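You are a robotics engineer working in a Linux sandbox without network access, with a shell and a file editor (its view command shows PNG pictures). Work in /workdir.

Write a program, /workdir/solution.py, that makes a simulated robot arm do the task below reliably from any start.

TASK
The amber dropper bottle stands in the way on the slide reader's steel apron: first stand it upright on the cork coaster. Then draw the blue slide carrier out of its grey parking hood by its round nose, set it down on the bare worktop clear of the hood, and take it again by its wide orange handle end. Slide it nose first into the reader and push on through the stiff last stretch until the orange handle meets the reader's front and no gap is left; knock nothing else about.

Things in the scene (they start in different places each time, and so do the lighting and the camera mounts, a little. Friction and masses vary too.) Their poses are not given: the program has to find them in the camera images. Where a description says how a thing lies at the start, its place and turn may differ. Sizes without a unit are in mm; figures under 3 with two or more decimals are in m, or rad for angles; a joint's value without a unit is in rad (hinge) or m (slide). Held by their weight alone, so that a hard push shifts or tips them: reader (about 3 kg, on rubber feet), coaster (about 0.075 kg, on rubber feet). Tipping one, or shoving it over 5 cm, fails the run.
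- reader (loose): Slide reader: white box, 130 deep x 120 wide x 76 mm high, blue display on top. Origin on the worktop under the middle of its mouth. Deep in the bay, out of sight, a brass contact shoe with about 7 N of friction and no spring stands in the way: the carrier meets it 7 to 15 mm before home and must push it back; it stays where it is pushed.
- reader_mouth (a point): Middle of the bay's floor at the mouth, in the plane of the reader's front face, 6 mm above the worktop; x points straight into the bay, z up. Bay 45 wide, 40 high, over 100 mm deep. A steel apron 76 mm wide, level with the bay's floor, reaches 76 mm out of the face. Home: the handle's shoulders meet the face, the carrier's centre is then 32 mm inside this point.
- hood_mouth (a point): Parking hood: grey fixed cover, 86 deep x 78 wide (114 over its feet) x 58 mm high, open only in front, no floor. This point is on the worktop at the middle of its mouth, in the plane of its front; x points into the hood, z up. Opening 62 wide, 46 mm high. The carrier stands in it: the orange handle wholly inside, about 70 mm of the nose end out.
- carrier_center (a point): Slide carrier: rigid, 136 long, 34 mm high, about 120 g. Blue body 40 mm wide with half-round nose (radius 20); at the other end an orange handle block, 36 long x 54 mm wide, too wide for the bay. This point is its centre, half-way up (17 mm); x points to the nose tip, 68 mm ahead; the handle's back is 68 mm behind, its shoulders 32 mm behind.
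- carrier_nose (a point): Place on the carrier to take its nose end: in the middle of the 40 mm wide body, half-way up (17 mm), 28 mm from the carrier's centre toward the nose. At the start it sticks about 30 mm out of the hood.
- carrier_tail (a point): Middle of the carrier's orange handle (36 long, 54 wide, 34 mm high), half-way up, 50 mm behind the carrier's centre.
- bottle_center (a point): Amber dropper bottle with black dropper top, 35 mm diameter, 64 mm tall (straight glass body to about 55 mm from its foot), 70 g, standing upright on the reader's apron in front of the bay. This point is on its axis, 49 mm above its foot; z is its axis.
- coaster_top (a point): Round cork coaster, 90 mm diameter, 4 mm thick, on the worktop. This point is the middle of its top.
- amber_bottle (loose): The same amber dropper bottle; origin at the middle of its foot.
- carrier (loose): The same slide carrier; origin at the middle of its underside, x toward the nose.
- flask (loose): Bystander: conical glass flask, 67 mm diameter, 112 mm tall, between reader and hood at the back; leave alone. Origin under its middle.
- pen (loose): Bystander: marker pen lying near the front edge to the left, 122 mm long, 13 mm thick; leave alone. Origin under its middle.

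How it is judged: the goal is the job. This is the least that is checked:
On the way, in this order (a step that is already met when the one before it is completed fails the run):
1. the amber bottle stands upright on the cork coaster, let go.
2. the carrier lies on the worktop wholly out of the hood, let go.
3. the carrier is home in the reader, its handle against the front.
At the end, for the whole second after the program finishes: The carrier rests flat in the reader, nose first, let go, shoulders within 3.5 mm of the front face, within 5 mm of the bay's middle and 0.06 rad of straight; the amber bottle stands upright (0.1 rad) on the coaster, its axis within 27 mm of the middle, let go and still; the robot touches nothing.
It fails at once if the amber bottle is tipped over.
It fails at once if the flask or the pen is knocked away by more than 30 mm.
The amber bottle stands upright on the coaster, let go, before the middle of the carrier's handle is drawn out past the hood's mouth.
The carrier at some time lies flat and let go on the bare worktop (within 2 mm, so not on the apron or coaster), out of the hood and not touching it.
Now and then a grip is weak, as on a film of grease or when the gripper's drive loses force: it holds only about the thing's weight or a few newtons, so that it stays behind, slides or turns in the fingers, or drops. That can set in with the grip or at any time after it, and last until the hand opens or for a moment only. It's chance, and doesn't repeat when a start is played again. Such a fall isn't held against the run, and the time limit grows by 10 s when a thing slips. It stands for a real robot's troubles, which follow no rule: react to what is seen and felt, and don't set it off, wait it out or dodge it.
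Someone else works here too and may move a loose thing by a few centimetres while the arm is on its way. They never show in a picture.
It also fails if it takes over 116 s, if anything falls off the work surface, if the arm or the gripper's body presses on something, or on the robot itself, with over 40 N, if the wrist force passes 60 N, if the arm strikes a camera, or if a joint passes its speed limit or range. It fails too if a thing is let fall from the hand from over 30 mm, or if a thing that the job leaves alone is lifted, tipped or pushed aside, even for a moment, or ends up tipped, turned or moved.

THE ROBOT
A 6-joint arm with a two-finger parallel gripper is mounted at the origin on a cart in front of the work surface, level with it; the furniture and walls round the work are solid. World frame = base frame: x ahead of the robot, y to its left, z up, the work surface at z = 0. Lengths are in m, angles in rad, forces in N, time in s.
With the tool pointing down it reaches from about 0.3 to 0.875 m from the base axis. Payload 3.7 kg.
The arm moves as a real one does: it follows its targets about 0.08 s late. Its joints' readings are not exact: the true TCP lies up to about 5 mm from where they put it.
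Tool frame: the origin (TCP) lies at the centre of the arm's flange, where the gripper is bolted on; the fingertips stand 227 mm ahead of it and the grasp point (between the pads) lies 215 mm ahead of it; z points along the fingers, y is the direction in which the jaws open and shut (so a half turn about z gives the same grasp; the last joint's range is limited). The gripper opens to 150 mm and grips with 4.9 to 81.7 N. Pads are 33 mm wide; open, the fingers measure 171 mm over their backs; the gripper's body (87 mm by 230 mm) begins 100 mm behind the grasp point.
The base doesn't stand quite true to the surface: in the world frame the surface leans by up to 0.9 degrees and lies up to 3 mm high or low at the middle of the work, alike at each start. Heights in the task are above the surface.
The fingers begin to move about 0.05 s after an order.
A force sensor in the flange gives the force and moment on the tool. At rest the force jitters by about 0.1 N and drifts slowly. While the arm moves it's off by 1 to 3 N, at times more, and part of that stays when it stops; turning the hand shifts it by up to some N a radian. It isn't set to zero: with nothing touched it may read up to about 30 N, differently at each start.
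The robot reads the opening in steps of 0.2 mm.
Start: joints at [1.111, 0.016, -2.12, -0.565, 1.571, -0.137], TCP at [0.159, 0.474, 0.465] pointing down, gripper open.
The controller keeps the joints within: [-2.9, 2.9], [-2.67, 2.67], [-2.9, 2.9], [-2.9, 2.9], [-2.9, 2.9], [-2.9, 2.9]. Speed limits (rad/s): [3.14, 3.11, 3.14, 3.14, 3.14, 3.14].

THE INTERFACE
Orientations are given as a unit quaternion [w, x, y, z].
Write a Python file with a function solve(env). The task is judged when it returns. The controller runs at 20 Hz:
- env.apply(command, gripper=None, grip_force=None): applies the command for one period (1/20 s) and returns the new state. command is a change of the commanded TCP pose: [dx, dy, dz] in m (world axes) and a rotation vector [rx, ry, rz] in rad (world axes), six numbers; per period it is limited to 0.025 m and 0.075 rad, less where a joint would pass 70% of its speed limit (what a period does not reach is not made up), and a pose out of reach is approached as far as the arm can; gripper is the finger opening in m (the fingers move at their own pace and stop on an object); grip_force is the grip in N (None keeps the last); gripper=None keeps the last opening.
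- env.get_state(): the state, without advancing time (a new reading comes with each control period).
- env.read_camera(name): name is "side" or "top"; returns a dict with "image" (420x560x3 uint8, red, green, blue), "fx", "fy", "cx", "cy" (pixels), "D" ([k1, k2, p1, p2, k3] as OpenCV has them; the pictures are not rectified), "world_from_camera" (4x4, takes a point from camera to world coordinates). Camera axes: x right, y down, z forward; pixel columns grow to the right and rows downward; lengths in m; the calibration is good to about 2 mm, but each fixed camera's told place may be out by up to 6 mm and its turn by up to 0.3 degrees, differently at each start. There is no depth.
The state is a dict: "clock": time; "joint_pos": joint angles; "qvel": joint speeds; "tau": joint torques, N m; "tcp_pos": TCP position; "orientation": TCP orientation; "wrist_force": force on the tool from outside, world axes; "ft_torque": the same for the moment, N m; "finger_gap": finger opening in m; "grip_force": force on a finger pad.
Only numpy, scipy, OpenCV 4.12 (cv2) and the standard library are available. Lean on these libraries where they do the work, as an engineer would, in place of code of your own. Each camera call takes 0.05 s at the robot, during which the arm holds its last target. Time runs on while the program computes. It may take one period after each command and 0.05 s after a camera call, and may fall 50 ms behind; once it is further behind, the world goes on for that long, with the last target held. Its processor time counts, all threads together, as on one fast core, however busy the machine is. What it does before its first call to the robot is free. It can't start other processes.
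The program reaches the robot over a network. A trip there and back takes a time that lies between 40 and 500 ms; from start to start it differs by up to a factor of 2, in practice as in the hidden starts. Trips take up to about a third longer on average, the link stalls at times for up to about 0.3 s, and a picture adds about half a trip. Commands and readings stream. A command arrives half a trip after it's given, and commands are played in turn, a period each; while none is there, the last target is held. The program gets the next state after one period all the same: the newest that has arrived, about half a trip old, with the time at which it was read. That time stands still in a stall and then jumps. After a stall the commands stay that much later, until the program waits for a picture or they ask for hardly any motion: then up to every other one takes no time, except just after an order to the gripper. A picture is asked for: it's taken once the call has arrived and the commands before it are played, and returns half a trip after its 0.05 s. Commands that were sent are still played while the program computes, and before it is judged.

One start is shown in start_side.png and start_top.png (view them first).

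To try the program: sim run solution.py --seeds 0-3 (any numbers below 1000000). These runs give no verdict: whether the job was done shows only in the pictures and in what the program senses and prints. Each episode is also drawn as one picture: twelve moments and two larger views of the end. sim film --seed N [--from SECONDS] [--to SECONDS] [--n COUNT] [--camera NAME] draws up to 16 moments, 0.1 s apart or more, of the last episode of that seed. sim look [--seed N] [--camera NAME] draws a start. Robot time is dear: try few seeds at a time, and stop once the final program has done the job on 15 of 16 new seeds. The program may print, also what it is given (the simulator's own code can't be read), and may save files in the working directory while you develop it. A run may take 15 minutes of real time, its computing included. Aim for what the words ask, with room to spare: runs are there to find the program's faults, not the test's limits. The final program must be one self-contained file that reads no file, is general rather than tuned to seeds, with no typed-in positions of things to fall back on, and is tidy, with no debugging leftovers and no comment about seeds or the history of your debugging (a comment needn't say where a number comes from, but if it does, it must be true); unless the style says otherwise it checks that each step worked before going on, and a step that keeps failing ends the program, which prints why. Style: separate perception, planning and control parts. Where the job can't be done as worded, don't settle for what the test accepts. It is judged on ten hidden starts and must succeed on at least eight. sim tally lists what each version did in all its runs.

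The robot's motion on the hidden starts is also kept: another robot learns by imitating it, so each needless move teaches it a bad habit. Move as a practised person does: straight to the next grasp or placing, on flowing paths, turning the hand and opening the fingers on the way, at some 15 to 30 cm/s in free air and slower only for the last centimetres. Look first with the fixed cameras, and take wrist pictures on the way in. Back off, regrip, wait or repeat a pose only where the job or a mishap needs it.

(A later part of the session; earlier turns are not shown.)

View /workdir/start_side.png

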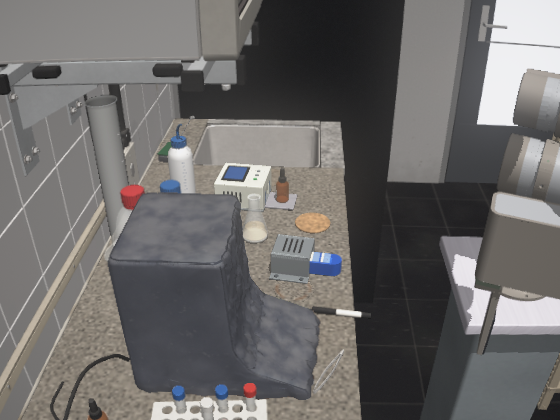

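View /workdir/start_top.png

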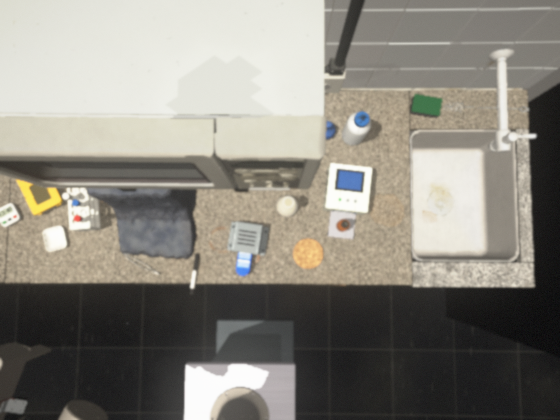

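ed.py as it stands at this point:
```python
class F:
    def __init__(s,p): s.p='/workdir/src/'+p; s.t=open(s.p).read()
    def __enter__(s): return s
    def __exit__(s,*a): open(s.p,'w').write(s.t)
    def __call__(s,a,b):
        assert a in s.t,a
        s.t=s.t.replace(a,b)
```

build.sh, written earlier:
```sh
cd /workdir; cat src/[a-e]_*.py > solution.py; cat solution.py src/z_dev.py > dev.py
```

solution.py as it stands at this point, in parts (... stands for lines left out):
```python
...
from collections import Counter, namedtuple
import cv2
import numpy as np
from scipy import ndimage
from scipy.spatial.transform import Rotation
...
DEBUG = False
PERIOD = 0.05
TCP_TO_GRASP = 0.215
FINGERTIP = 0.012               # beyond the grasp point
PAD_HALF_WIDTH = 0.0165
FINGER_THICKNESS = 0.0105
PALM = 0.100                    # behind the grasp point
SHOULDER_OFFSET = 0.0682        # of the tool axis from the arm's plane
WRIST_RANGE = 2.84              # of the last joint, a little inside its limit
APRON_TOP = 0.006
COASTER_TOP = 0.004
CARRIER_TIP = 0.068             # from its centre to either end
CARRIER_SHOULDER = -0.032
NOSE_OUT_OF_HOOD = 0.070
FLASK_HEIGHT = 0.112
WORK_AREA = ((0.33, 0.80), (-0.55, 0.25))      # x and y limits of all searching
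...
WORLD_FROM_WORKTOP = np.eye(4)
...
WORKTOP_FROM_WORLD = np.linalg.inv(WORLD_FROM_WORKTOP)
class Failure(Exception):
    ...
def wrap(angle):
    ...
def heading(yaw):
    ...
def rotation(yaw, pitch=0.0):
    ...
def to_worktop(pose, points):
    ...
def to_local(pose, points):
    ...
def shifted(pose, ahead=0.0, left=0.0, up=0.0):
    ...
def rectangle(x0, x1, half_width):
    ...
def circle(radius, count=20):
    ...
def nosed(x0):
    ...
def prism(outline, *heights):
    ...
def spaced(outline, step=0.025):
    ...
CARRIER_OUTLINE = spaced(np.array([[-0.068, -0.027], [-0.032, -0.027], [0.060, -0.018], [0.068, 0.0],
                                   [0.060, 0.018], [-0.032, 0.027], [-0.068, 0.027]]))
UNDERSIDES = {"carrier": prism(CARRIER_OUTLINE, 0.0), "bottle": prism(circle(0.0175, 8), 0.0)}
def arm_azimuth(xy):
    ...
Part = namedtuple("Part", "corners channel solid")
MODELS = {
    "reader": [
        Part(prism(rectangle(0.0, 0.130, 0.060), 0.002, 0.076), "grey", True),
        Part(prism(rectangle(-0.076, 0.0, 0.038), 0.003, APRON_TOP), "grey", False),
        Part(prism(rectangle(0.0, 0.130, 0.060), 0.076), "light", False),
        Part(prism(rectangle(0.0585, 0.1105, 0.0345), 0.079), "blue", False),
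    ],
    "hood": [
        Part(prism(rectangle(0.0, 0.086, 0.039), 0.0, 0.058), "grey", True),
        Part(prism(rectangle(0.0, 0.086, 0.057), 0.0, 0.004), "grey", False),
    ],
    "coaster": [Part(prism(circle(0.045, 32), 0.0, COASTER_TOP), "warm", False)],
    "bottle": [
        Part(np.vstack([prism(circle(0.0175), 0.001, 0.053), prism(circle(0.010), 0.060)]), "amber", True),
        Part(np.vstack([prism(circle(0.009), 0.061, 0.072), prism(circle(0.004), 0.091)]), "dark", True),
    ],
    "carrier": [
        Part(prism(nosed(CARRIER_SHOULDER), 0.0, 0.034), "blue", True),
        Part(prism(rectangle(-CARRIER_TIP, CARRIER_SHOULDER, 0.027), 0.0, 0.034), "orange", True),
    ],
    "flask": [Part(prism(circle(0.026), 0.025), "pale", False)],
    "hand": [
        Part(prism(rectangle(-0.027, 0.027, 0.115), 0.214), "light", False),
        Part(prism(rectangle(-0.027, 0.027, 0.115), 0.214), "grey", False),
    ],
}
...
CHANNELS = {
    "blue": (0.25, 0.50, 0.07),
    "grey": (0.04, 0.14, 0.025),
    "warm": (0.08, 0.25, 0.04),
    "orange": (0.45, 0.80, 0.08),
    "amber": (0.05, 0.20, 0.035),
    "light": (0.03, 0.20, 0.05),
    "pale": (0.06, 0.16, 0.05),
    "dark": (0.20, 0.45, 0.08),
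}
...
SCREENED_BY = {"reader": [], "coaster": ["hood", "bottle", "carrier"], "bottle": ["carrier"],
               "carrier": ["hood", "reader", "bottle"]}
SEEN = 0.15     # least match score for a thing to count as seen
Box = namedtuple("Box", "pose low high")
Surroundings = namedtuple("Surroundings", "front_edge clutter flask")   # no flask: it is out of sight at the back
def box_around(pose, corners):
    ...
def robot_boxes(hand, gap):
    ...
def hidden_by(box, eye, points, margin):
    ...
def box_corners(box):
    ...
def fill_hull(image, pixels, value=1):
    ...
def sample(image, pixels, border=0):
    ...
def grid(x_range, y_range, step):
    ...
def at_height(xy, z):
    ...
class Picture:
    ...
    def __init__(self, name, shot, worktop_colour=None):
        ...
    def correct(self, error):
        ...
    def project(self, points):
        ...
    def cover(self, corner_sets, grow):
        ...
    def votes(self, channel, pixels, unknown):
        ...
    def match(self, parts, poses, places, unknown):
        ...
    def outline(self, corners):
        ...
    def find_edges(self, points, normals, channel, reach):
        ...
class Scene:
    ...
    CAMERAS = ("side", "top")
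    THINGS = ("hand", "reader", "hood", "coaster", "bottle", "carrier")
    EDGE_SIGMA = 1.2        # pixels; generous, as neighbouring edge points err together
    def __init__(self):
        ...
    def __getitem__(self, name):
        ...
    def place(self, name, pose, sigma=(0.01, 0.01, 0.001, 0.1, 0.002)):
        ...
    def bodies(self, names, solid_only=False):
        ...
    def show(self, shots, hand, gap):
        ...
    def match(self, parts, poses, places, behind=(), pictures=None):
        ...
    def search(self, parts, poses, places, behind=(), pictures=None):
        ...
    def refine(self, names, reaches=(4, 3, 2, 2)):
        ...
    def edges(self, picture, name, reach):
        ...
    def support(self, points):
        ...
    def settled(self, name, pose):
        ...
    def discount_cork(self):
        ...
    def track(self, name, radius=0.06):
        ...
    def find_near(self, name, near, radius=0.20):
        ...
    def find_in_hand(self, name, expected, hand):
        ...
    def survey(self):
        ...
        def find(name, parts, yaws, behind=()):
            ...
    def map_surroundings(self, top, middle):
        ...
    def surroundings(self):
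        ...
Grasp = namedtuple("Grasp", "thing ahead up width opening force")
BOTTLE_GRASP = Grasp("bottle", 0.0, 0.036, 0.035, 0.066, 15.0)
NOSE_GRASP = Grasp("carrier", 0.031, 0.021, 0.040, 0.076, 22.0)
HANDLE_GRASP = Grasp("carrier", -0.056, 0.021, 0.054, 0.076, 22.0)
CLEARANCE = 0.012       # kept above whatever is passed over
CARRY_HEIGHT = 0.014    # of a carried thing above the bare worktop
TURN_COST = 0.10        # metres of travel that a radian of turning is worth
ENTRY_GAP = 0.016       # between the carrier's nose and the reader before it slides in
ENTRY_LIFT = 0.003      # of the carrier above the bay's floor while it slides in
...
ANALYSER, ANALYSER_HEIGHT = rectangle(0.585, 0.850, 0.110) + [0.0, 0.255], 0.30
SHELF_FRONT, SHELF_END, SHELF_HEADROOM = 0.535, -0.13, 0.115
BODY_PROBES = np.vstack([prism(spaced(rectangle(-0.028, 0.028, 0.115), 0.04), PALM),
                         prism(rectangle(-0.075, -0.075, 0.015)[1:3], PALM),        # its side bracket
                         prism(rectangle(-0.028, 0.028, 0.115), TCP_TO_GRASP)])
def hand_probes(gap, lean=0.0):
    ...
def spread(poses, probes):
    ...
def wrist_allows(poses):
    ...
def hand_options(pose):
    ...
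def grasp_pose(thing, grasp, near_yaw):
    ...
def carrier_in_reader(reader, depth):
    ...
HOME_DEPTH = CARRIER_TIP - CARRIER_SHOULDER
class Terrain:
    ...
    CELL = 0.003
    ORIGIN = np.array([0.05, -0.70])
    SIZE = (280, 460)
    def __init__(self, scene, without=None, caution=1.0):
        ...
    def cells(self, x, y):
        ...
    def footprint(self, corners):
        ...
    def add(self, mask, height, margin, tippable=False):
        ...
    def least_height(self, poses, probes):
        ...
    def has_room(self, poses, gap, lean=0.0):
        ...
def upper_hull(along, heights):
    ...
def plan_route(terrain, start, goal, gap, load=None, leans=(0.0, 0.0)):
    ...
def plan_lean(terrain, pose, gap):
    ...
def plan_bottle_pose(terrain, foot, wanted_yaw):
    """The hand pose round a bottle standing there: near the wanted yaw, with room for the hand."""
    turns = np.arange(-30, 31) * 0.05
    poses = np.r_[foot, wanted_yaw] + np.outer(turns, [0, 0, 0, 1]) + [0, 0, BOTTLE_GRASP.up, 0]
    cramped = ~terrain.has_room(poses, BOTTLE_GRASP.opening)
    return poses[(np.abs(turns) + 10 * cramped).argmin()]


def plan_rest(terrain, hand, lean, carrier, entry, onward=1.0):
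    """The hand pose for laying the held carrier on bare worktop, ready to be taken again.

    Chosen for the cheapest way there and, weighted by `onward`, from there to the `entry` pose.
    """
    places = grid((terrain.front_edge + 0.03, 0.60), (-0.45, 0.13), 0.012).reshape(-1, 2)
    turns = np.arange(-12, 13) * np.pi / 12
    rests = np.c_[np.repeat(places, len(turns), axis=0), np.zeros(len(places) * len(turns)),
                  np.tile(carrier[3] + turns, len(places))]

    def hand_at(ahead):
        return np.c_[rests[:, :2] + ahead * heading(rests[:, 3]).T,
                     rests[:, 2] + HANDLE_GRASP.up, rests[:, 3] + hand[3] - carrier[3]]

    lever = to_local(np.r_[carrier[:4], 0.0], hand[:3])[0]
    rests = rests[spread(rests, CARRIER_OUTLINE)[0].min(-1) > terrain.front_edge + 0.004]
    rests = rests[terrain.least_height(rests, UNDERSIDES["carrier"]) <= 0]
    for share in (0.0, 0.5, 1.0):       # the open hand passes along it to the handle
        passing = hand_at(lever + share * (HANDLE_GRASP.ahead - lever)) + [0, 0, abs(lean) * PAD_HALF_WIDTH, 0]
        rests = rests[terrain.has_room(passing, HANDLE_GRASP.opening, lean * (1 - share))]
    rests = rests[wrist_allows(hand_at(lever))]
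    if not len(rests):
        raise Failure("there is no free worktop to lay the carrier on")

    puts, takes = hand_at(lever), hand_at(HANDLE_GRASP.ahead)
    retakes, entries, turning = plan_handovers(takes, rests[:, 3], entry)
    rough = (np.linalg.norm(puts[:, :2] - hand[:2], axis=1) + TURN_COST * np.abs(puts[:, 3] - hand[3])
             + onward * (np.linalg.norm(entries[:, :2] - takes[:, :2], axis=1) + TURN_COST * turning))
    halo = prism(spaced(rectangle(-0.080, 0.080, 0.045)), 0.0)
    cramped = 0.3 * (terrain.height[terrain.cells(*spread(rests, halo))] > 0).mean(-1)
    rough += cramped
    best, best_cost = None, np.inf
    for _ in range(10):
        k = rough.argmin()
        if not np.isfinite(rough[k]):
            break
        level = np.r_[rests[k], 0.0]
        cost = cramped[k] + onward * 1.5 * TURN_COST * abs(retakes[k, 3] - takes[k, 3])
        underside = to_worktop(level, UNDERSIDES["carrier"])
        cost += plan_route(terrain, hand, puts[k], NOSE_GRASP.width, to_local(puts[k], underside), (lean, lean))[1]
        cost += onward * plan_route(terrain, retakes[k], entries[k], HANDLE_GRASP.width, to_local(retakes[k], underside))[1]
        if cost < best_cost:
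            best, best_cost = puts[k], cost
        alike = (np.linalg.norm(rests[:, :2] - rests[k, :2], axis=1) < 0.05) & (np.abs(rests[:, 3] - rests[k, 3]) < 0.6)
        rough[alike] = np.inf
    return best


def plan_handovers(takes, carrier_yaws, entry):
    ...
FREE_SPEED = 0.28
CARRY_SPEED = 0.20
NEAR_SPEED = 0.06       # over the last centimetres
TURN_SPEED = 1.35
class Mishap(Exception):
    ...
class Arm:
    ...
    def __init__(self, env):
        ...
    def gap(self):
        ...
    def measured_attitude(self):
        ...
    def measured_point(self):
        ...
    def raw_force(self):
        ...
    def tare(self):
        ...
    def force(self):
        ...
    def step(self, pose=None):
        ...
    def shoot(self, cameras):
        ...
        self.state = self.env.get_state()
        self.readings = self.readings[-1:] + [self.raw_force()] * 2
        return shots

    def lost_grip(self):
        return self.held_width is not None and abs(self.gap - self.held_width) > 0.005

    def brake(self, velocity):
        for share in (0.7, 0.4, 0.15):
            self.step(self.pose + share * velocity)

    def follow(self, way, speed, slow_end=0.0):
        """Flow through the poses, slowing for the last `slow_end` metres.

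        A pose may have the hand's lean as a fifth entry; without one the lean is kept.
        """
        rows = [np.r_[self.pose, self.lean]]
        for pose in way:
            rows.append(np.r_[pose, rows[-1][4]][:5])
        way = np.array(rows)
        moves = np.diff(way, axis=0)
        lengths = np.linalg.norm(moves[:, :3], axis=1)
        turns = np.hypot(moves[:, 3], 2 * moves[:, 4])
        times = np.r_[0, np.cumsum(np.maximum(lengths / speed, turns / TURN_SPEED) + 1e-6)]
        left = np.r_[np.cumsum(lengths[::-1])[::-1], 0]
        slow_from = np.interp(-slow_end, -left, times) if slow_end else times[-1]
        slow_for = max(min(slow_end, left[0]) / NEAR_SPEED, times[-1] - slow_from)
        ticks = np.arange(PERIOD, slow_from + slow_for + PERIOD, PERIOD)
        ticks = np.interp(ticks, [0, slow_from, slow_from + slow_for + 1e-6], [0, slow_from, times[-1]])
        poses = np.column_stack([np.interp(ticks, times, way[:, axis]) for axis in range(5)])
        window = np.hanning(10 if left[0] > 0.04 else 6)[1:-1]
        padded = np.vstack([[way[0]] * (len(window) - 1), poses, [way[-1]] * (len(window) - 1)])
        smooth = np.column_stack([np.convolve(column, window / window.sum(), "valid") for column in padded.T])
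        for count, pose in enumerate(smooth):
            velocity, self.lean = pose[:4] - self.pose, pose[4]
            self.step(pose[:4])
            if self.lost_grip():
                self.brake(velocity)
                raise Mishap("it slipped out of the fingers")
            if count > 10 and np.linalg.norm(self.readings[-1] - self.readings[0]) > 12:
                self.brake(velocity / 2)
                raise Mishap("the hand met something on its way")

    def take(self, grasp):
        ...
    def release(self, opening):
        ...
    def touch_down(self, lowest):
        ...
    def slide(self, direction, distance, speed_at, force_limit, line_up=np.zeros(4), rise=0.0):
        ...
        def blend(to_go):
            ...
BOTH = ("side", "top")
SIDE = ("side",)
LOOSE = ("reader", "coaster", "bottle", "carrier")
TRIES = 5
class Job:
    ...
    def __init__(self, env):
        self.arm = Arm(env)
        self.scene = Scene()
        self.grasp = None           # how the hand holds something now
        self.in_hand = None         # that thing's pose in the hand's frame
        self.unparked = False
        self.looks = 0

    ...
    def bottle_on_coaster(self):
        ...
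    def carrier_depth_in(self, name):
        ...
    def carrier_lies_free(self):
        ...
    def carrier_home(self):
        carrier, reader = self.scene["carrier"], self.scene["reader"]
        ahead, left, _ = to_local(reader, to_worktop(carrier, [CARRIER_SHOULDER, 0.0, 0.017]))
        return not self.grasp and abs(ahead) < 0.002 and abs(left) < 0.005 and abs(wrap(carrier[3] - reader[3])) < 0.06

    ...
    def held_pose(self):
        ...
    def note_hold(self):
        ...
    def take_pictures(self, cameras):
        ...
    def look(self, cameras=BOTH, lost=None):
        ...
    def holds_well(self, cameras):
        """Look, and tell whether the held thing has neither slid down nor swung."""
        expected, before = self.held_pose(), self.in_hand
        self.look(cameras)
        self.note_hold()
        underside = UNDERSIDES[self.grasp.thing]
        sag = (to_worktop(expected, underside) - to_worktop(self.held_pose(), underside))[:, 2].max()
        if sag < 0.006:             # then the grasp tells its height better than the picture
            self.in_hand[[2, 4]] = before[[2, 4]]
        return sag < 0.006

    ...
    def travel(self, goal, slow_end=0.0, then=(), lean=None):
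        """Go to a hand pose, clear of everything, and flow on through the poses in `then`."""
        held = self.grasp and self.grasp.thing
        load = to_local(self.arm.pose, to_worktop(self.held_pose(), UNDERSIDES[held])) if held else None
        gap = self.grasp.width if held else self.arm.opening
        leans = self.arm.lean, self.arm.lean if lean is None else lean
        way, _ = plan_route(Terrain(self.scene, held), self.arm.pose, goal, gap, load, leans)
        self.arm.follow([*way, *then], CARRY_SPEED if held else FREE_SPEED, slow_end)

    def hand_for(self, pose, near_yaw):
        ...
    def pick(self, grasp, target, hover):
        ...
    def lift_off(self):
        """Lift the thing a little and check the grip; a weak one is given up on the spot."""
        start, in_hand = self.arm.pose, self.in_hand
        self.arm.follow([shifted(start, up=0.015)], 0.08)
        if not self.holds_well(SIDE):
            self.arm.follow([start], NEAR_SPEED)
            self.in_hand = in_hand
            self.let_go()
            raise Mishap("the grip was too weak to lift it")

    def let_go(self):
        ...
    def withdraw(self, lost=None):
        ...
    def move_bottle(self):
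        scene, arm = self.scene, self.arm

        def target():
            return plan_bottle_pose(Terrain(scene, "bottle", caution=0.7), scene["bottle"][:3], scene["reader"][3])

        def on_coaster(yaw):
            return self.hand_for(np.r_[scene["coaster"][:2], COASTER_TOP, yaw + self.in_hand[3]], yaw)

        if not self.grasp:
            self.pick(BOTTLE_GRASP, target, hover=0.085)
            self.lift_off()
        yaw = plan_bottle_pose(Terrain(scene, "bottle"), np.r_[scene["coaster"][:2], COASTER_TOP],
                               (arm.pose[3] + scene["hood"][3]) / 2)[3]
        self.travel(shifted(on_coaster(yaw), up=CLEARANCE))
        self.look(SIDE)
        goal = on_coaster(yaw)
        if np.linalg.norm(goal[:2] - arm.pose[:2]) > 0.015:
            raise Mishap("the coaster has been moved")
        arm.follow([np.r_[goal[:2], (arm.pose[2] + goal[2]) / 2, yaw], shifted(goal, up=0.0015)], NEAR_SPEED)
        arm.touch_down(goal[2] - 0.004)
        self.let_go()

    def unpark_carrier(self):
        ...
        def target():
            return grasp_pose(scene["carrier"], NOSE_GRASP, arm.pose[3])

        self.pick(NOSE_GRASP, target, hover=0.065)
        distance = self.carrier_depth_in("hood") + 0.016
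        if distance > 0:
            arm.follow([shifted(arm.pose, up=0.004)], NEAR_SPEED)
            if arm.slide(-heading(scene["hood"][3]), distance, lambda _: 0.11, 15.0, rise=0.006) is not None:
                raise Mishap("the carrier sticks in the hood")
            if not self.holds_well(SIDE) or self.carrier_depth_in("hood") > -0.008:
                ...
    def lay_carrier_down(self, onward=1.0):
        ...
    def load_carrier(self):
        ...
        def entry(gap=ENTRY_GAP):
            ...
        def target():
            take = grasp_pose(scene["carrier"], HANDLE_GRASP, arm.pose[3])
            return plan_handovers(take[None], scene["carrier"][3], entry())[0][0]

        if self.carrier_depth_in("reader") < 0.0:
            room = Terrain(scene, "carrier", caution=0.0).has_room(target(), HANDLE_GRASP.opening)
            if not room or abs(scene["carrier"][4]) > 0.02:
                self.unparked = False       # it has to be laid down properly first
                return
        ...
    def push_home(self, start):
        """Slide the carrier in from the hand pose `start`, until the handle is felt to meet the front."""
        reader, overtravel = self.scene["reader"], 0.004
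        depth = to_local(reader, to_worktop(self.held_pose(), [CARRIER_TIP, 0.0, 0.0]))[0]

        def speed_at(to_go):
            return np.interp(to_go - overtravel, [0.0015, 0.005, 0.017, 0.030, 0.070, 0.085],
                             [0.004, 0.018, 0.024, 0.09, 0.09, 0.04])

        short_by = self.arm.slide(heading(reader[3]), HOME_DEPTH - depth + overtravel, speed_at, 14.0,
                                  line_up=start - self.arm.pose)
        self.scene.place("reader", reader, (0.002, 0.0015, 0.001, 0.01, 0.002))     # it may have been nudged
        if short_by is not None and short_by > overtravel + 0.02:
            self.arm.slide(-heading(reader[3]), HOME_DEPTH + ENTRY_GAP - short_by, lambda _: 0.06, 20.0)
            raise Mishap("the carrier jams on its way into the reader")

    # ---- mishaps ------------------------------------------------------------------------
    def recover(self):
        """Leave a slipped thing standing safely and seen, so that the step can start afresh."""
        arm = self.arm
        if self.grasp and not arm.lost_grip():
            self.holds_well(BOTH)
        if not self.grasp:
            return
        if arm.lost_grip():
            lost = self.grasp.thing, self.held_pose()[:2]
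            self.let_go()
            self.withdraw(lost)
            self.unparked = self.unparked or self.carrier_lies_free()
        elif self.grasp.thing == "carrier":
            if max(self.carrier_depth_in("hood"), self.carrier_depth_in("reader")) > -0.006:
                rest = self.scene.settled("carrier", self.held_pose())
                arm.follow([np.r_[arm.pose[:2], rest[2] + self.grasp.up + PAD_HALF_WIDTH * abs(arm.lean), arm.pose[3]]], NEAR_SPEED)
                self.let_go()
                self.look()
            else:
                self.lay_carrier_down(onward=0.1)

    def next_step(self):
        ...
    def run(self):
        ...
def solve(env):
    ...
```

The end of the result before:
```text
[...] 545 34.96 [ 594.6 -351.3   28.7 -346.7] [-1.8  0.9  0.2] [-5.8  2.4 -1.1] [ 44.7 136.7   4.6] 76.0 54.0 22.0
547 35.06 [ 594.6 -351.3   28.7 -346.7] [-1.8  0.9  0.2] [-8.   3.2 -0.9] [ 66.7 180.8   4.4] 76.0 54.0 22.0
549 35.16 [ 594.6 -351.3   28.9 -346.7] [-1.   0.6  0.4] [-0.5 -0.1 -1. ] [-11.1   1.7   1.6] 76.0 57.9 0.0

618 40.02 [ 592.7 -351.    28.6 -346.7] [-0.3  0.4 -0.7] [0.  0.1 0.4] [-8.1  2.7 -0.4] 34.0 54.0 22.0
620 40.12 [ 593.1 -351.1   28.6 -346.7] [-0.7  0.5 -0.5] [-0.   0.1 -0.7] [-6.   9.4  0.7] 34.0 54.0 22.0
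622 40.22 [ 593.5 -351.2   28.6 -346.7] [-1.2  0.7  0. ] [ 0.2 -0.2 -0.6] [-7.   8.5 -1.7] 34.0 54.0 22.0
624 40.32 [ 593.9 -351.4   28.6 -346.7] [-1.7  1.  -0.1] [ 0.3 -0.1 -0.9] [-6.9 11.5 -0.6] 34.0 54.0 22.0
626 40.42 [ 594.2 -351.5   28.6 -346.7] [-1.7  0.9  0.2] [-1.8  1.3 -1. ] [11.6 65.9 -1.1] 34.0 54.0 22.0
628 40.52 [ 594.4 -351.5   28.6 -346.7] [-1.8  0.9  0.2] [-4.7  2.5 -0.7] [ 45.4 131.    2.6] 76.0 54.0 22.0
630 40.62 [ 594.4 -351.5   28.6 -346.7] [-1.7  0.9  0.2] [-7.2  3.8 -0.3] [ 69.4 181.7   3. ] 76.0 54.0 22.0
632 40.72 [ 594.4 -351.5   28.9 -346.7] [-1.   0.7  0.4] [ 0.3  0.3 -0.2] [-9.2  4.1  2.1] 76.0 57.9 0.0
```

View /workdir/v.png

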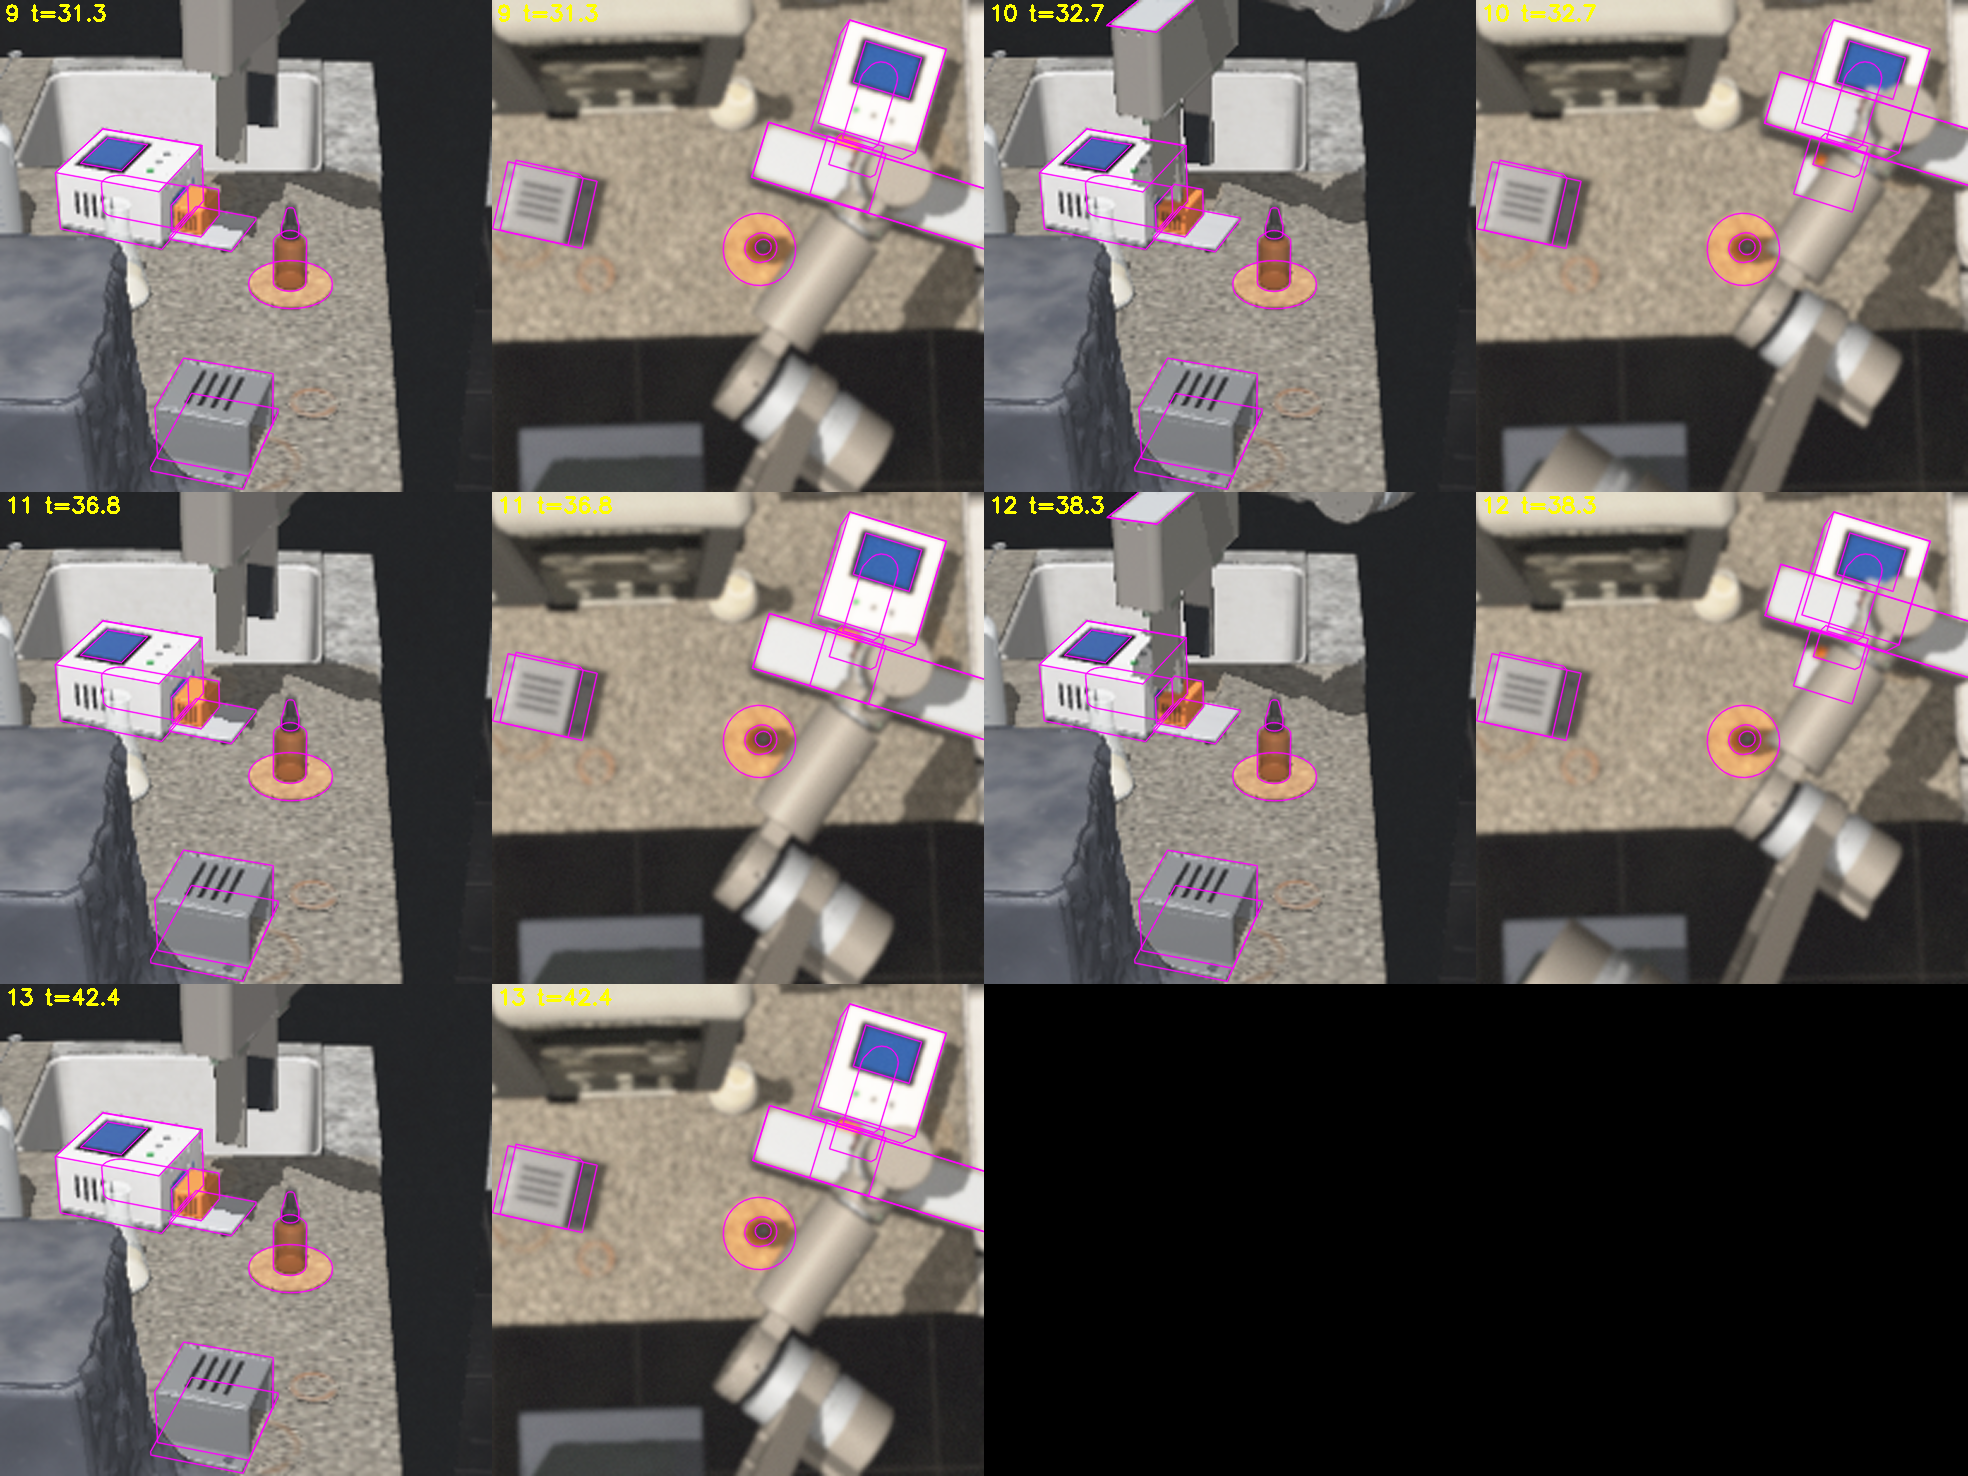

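```bash
cd /workdir; for k in 45465195 45590384 45688052 43096043 45600916 42859320 44352868 43103144 43872963 43220407; do python3 an.py $k 1 | grep -e final -e ^slide | tail -2 | tr '\n' ' ' | cut -c60-; echo; done
python3 - <<'E'
from ed import F
with F('d_ctrl.py') as r:
    r('''    def brake(self''','''    def grip_is_weak(self):
        return self.held_width is not None and self.state["grip_force"] < 0.3 * self.grip

    def brake(self''')
    r('''    def follow(self, way, speed, slow_end=0.0):''','''    def follow(self, way, speed, slow_end=0.0, mind_grip=False):''')
    r('''            if count > 10''','''            if mind_grip and self.grip_is_weak():
                self.brake(velocity)
                raise Mishap("the grip has lost its force")
            if count > 10''')
with F('e_job.py') as r:
    r("abs(ahead) < 0.002 and abs(left)","-0.0015 < ahead < 0.005 and abs(left)")
    r('''        return not self.grasp and -0.0015''','''        return self.seated and -0.0015''')
    r("        self.unparked = False\n        self.looks","        self.unparked = False\n        self.seated = False         # the handle was felt to meet the reader's front\n        self.looks")
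    r("CARRY_SPEED if held else FREE_SPEED, slow_end)","CARRY_SPEED if held else FREE_SPEED, slow_end,\n                        mind_grip=not self.arm.grip_is_weak())")
    r('''"""Look, and tell whether the held thing has neither slid down nor swung."""''','''"""Look, and tell whether the held thing has neither slid down nor swung."""''')
    r("        if not self.holds_well(SIDE):\n            self.arm.follow([start]","        if self.arm.grip_is_weak() or not self.holds_well(SIDE):\n            self.arm.follow([start]")
    r('''            if not self.holds_well(SIDE) or self.carrier_depth_in''','''            if arm.grip_is_weak() or not self.holds_well(SIDE) or self.carrier_depth_in''')
    r('self.scene["reader"], 0.004','self.scene["reader"], 0.006')
    r("[0.004, 0.018, 0.024,","[0.005, 0.018, 0.024,")
    r('''            raise Mishap("the carrier jams on its way into the reader")
''','''            raise Mishap("the carrier jams on its way into the reader")
        self.seated = short_by is not None
''')
    r('''        elif self.grasp.thing == "carrier":
            if max(self.carrier_depth_in("hood"), self.carrier_depth_in("reader")) > -0.006:
                rest = self.scene.settled("carrier", self.held_pose())
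                arm.follow([np.r_[arm.pose[:2], rest[2] + self.grasp.up + PAD_HALF_WIDTH * abs(arm.lean), arm.pose[3]]], NEAR_SPEED)
                self.let_go()
                self.look()
            else:
                self.lay_carrier_down(onward=0.1)
''','''        elif self.grasp.thing == "bottle":
            if not firm:
                self.put_down_at(plan_footing(self.scene, self.held_pose()))
        elif max(self.carrier_depth_in("hood"), self.carrier_depth_in("reader")) > -0.006:
            self.put_down_at(self.held_pose())
            self.look()
        else:
            self.lay_carrier_down(onward=0.1)

    def put_down_at(self, pose):
        """Lower the held thing, by the shortest way, to a place at or next to where it hangs."""
        goal = self.hand_for(pose, self.arm.pose[3])
        goal[2] = self.scene.settled(self.grasp.thing, pose)[2] + self.grasp.up + PAD_HALF_WIDTH * abs(self.arm.lean)
        self.arm.follow([np.r_[goal[:2], self.arm.pose[2], goal[3]], shifted(goal, up=0.001)], NEAR_SPEED)
        self.let_go()
''')
    r('''        if self.grasp and not arm.lost_grip():
            self.holds_well(BOTH)
        if not self.grasp:
            return
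''','''        if not self.grasp:
            return
        firm = not arm.lost_grip() and self.holds_well(BOTH) and not arm.grip_is_weak()
''')
    r('''        if not self.grasp:
            self.pick(BOTTLE''','''        if not self.grasp:
            self.pick(BOTTLE''')
with F('c_plan.py') as r:
    r('''def plan_rest(''','''def plan_footing(scene, bottle):
    """The nearest pose in which the bottle stands wholly on one level, well onto the worktop."""
    offsets = grid((-0.05, 0.051), (-0.05, 0.051), 0.005).reshape(-1, 2)
    feet = bottle[:2] + offsets[:, None] + circle(0.021, 12)
    levels = scene.support(at_height(feet.reshape(-1, 2), 0.0)).reshape(len(offsets), -1)
    unsafe = (np.ptp(levels, axis=1) > 0) | (feet[..., 0].min(1) < scene.surroundings().front_edge)
    step_up = levels[:, 0] > bottle[2]
    return bottle + np.r_[offsets[(np.linalg.norm(offsets, axis=1) + 0.03 * step_up + unsafe).argmin()], 0, 0, 0]


def plan_rest(''')
E
cat > src/y_inj.py <<'E'

# fault injection for development: (name of Arm/Job call, occurrence, steps into it, duration in steps, gap offset)
class _Env:
    def __init__(s,env): s.env=env;s.t0=None;s.n=0;s.done=False;s.rule=None
    def get_state(s): return s.env.get_state()
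    def read_camera(s,n):
        r=s.env.read_camera(n)
        if n=='top' and s.rule is None: s.rule=RULES['%08d'%(abs(r['world_from_camera'][0,3])*1e8)]
        return r
    def apply(s,c,gripper=None,grip_force=None):
        st=s.env.get_state();w,start,dur,off,f=s.rule
        holding=abs(gripper-(w-.02))<1e-6
        if holding and not s.done:
            s.n+=1
            if s.n==start: s.g=st['finger_gap'];print('inject at',st['clock'])
            if start<=s.n<start+dur:
                if off is not None: gripper=s.g+off
                grip_force=f
        elif s.n>0: s.done=True
        return s.env.apply(c,gripper=gripper,grip_force=grip_force)
_solve0=solve
def solve(env): _solve0(_Env(env))
E
cat > inj.sh <<'E'
cd /workdir; (cat solution.py; echo "RULES=$1"; cat src/y_inj.py src/z_dev.py) > inj.py
E
sh build.sh
sh inj.sh "{'45465195':(.035,22,999,.0002,5),'42859320':(.054,28,4,.001,5),'43096043':(.040,12,999,.0001,5),'45600916':(.054,30,999,.0001,5)}"; sim run inj.py --seeds 1,9,5,7 | grep -v drawn
```

```text
.6] Fmax [-14.9  -1.3   3.2] gap 54.0 grip 22.0 0.005891573758869728 final shoulders [-0.1 -0.  23.5] -1.0503765879645854 bottle [2. 2.] 

.1] Fmax [-14.3   1.5   3.9] gap 54.0 grip 22.0 0.006179142669697546 final shoulders [ 0.1 -0.5 24.2] 1.4407058784904336 bottle [ 0.4 -0.5] 

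.5] Fmax [-12.3   4.    3. ] gap 54.0 grip 22.0  final shoulders [ 1.2 -1.  24.2] 4.343075752163639 bottle [ 2.2 -1.5] 

.3] Fmax [-11.4   3.4   2.6] gap 54.0 grip 22.0  final shoulders [ 1.4 -0.5 23.8] 0.8153387532603418 bottle [ 0.7 -0.3] 

.9] Fmax [-13.6   4.5   3.2] gap 54.0 grip 22.0 0.005765991271162729 final shoulders [ 1.4 -1.3 23.8] 2.7131349041855657 bottle [ 1.6 -1.5] 

.6] Fmax [-12.9  -1.2   2.9] gap 54.0 grip 22.0  final shoulders [ 0.1 -0.1 24.2] 0.18098335032634694 bottle [ 0.5 -1.2] 

.5] Fmax [-13.5   4.2   3.5] gap 54.0 grip 22.0 0.004900695810131972 final shoulders [ 1.  -0.3 24. ] 2.0226335241315674 bottle [0.8 0.8] 

.4] Fmax [-11.8  -1.3   2.3] gap 54.0 grip 22.0  final shoulders [ 0.2  0.6 23.7] -3.226714128468977 bottle [ 0.7 -1.4] 

.3] Fmax [-16.2   3.5   6. ] gap 54.0 grip 22.0 0.006356740823369678 final shoulders [-0.2  0.2 24.1] -0.7897031369914487 bottle [ 0.3 -0.1] 

.7] Fmax [-13.3   5.2   6. ] gap 54.2 grip 22.0 0.0032144423928546217 final shoulders [ 0.9 -0.1 23.5] 2.0779744528520716 bottle [ 0.8 -3.2] 

seed 1: ran (44.27 s, 5.15 s of it while the program computed)
  peaks (forces smoothed over 0.04 s; joint_speed as a share of its limit): {'wrist_N': 18.51, 'joint_speed': 0.44}
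  printed:
    log 45465195
    inject at 8.5417
    move_bottle: the grip has lost its force
    unpark_carrier: the carrier has slipped in the fingers
    load_carrier: the hand met something on its way
    load_carrier: the grip was too weak to lift it
    Done: the bottle is on the coaster and the carrier is home.
seed 9: ran (32.11 s, 4.67 s of it while the program computed)
  peaks (forces smoothed over 0.04 s; joint_speed as a share of its limit): {'wrist_N': 43.04, 'joint_speed': 0.41}; upsets: ['coaster was moved 22 mm at 3.6 s']
  printed:
    log 42859320
    inject at 22.175
    load_carrier: the grip has lost its force
    recover: the hand met something on its way
    recover: the hand met something on its way
    recover: the hand met something on its way
    Stopped: one mishap follows another.
seed 5: ran (66.85 s, 5.44 s of it while the program computed)
  peaks (forces smoothed over 0.04 s; joint_speed as a share of its limit): {'wrist_N': 23.74, 'joint_speed': 0.45}
  printed:
    log 43096043
    inject at 14.8667
    unpark_carrier: the carrier has slipped in the fingers
    load_carrier: a gap is left between the handle and the reader
    load_carrier: a gap is left between the handle and the reader
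    load_carrier: a gap is left between the handle and the reader
    load_carrier: a gap is left between the handle and the reader
    load_carrier: a gap is left between the handle and the reader
    Stopped: load_carrier did not work in 5 tries.
seed 7: ran (42.06 s, 3.6 s of it while the program computed)
  peaks (forces smoothed over 0.04 s; joint_speed as a share of its limit): {'wrist_N': 22.73, 'joint_speed': 0.37}
  printed:
    log 45600916
    inject at 25.0333
    load_carrier: the grip has lost its force
    Done: the bottle is on the coaster and the carrier is home.
4 run
```

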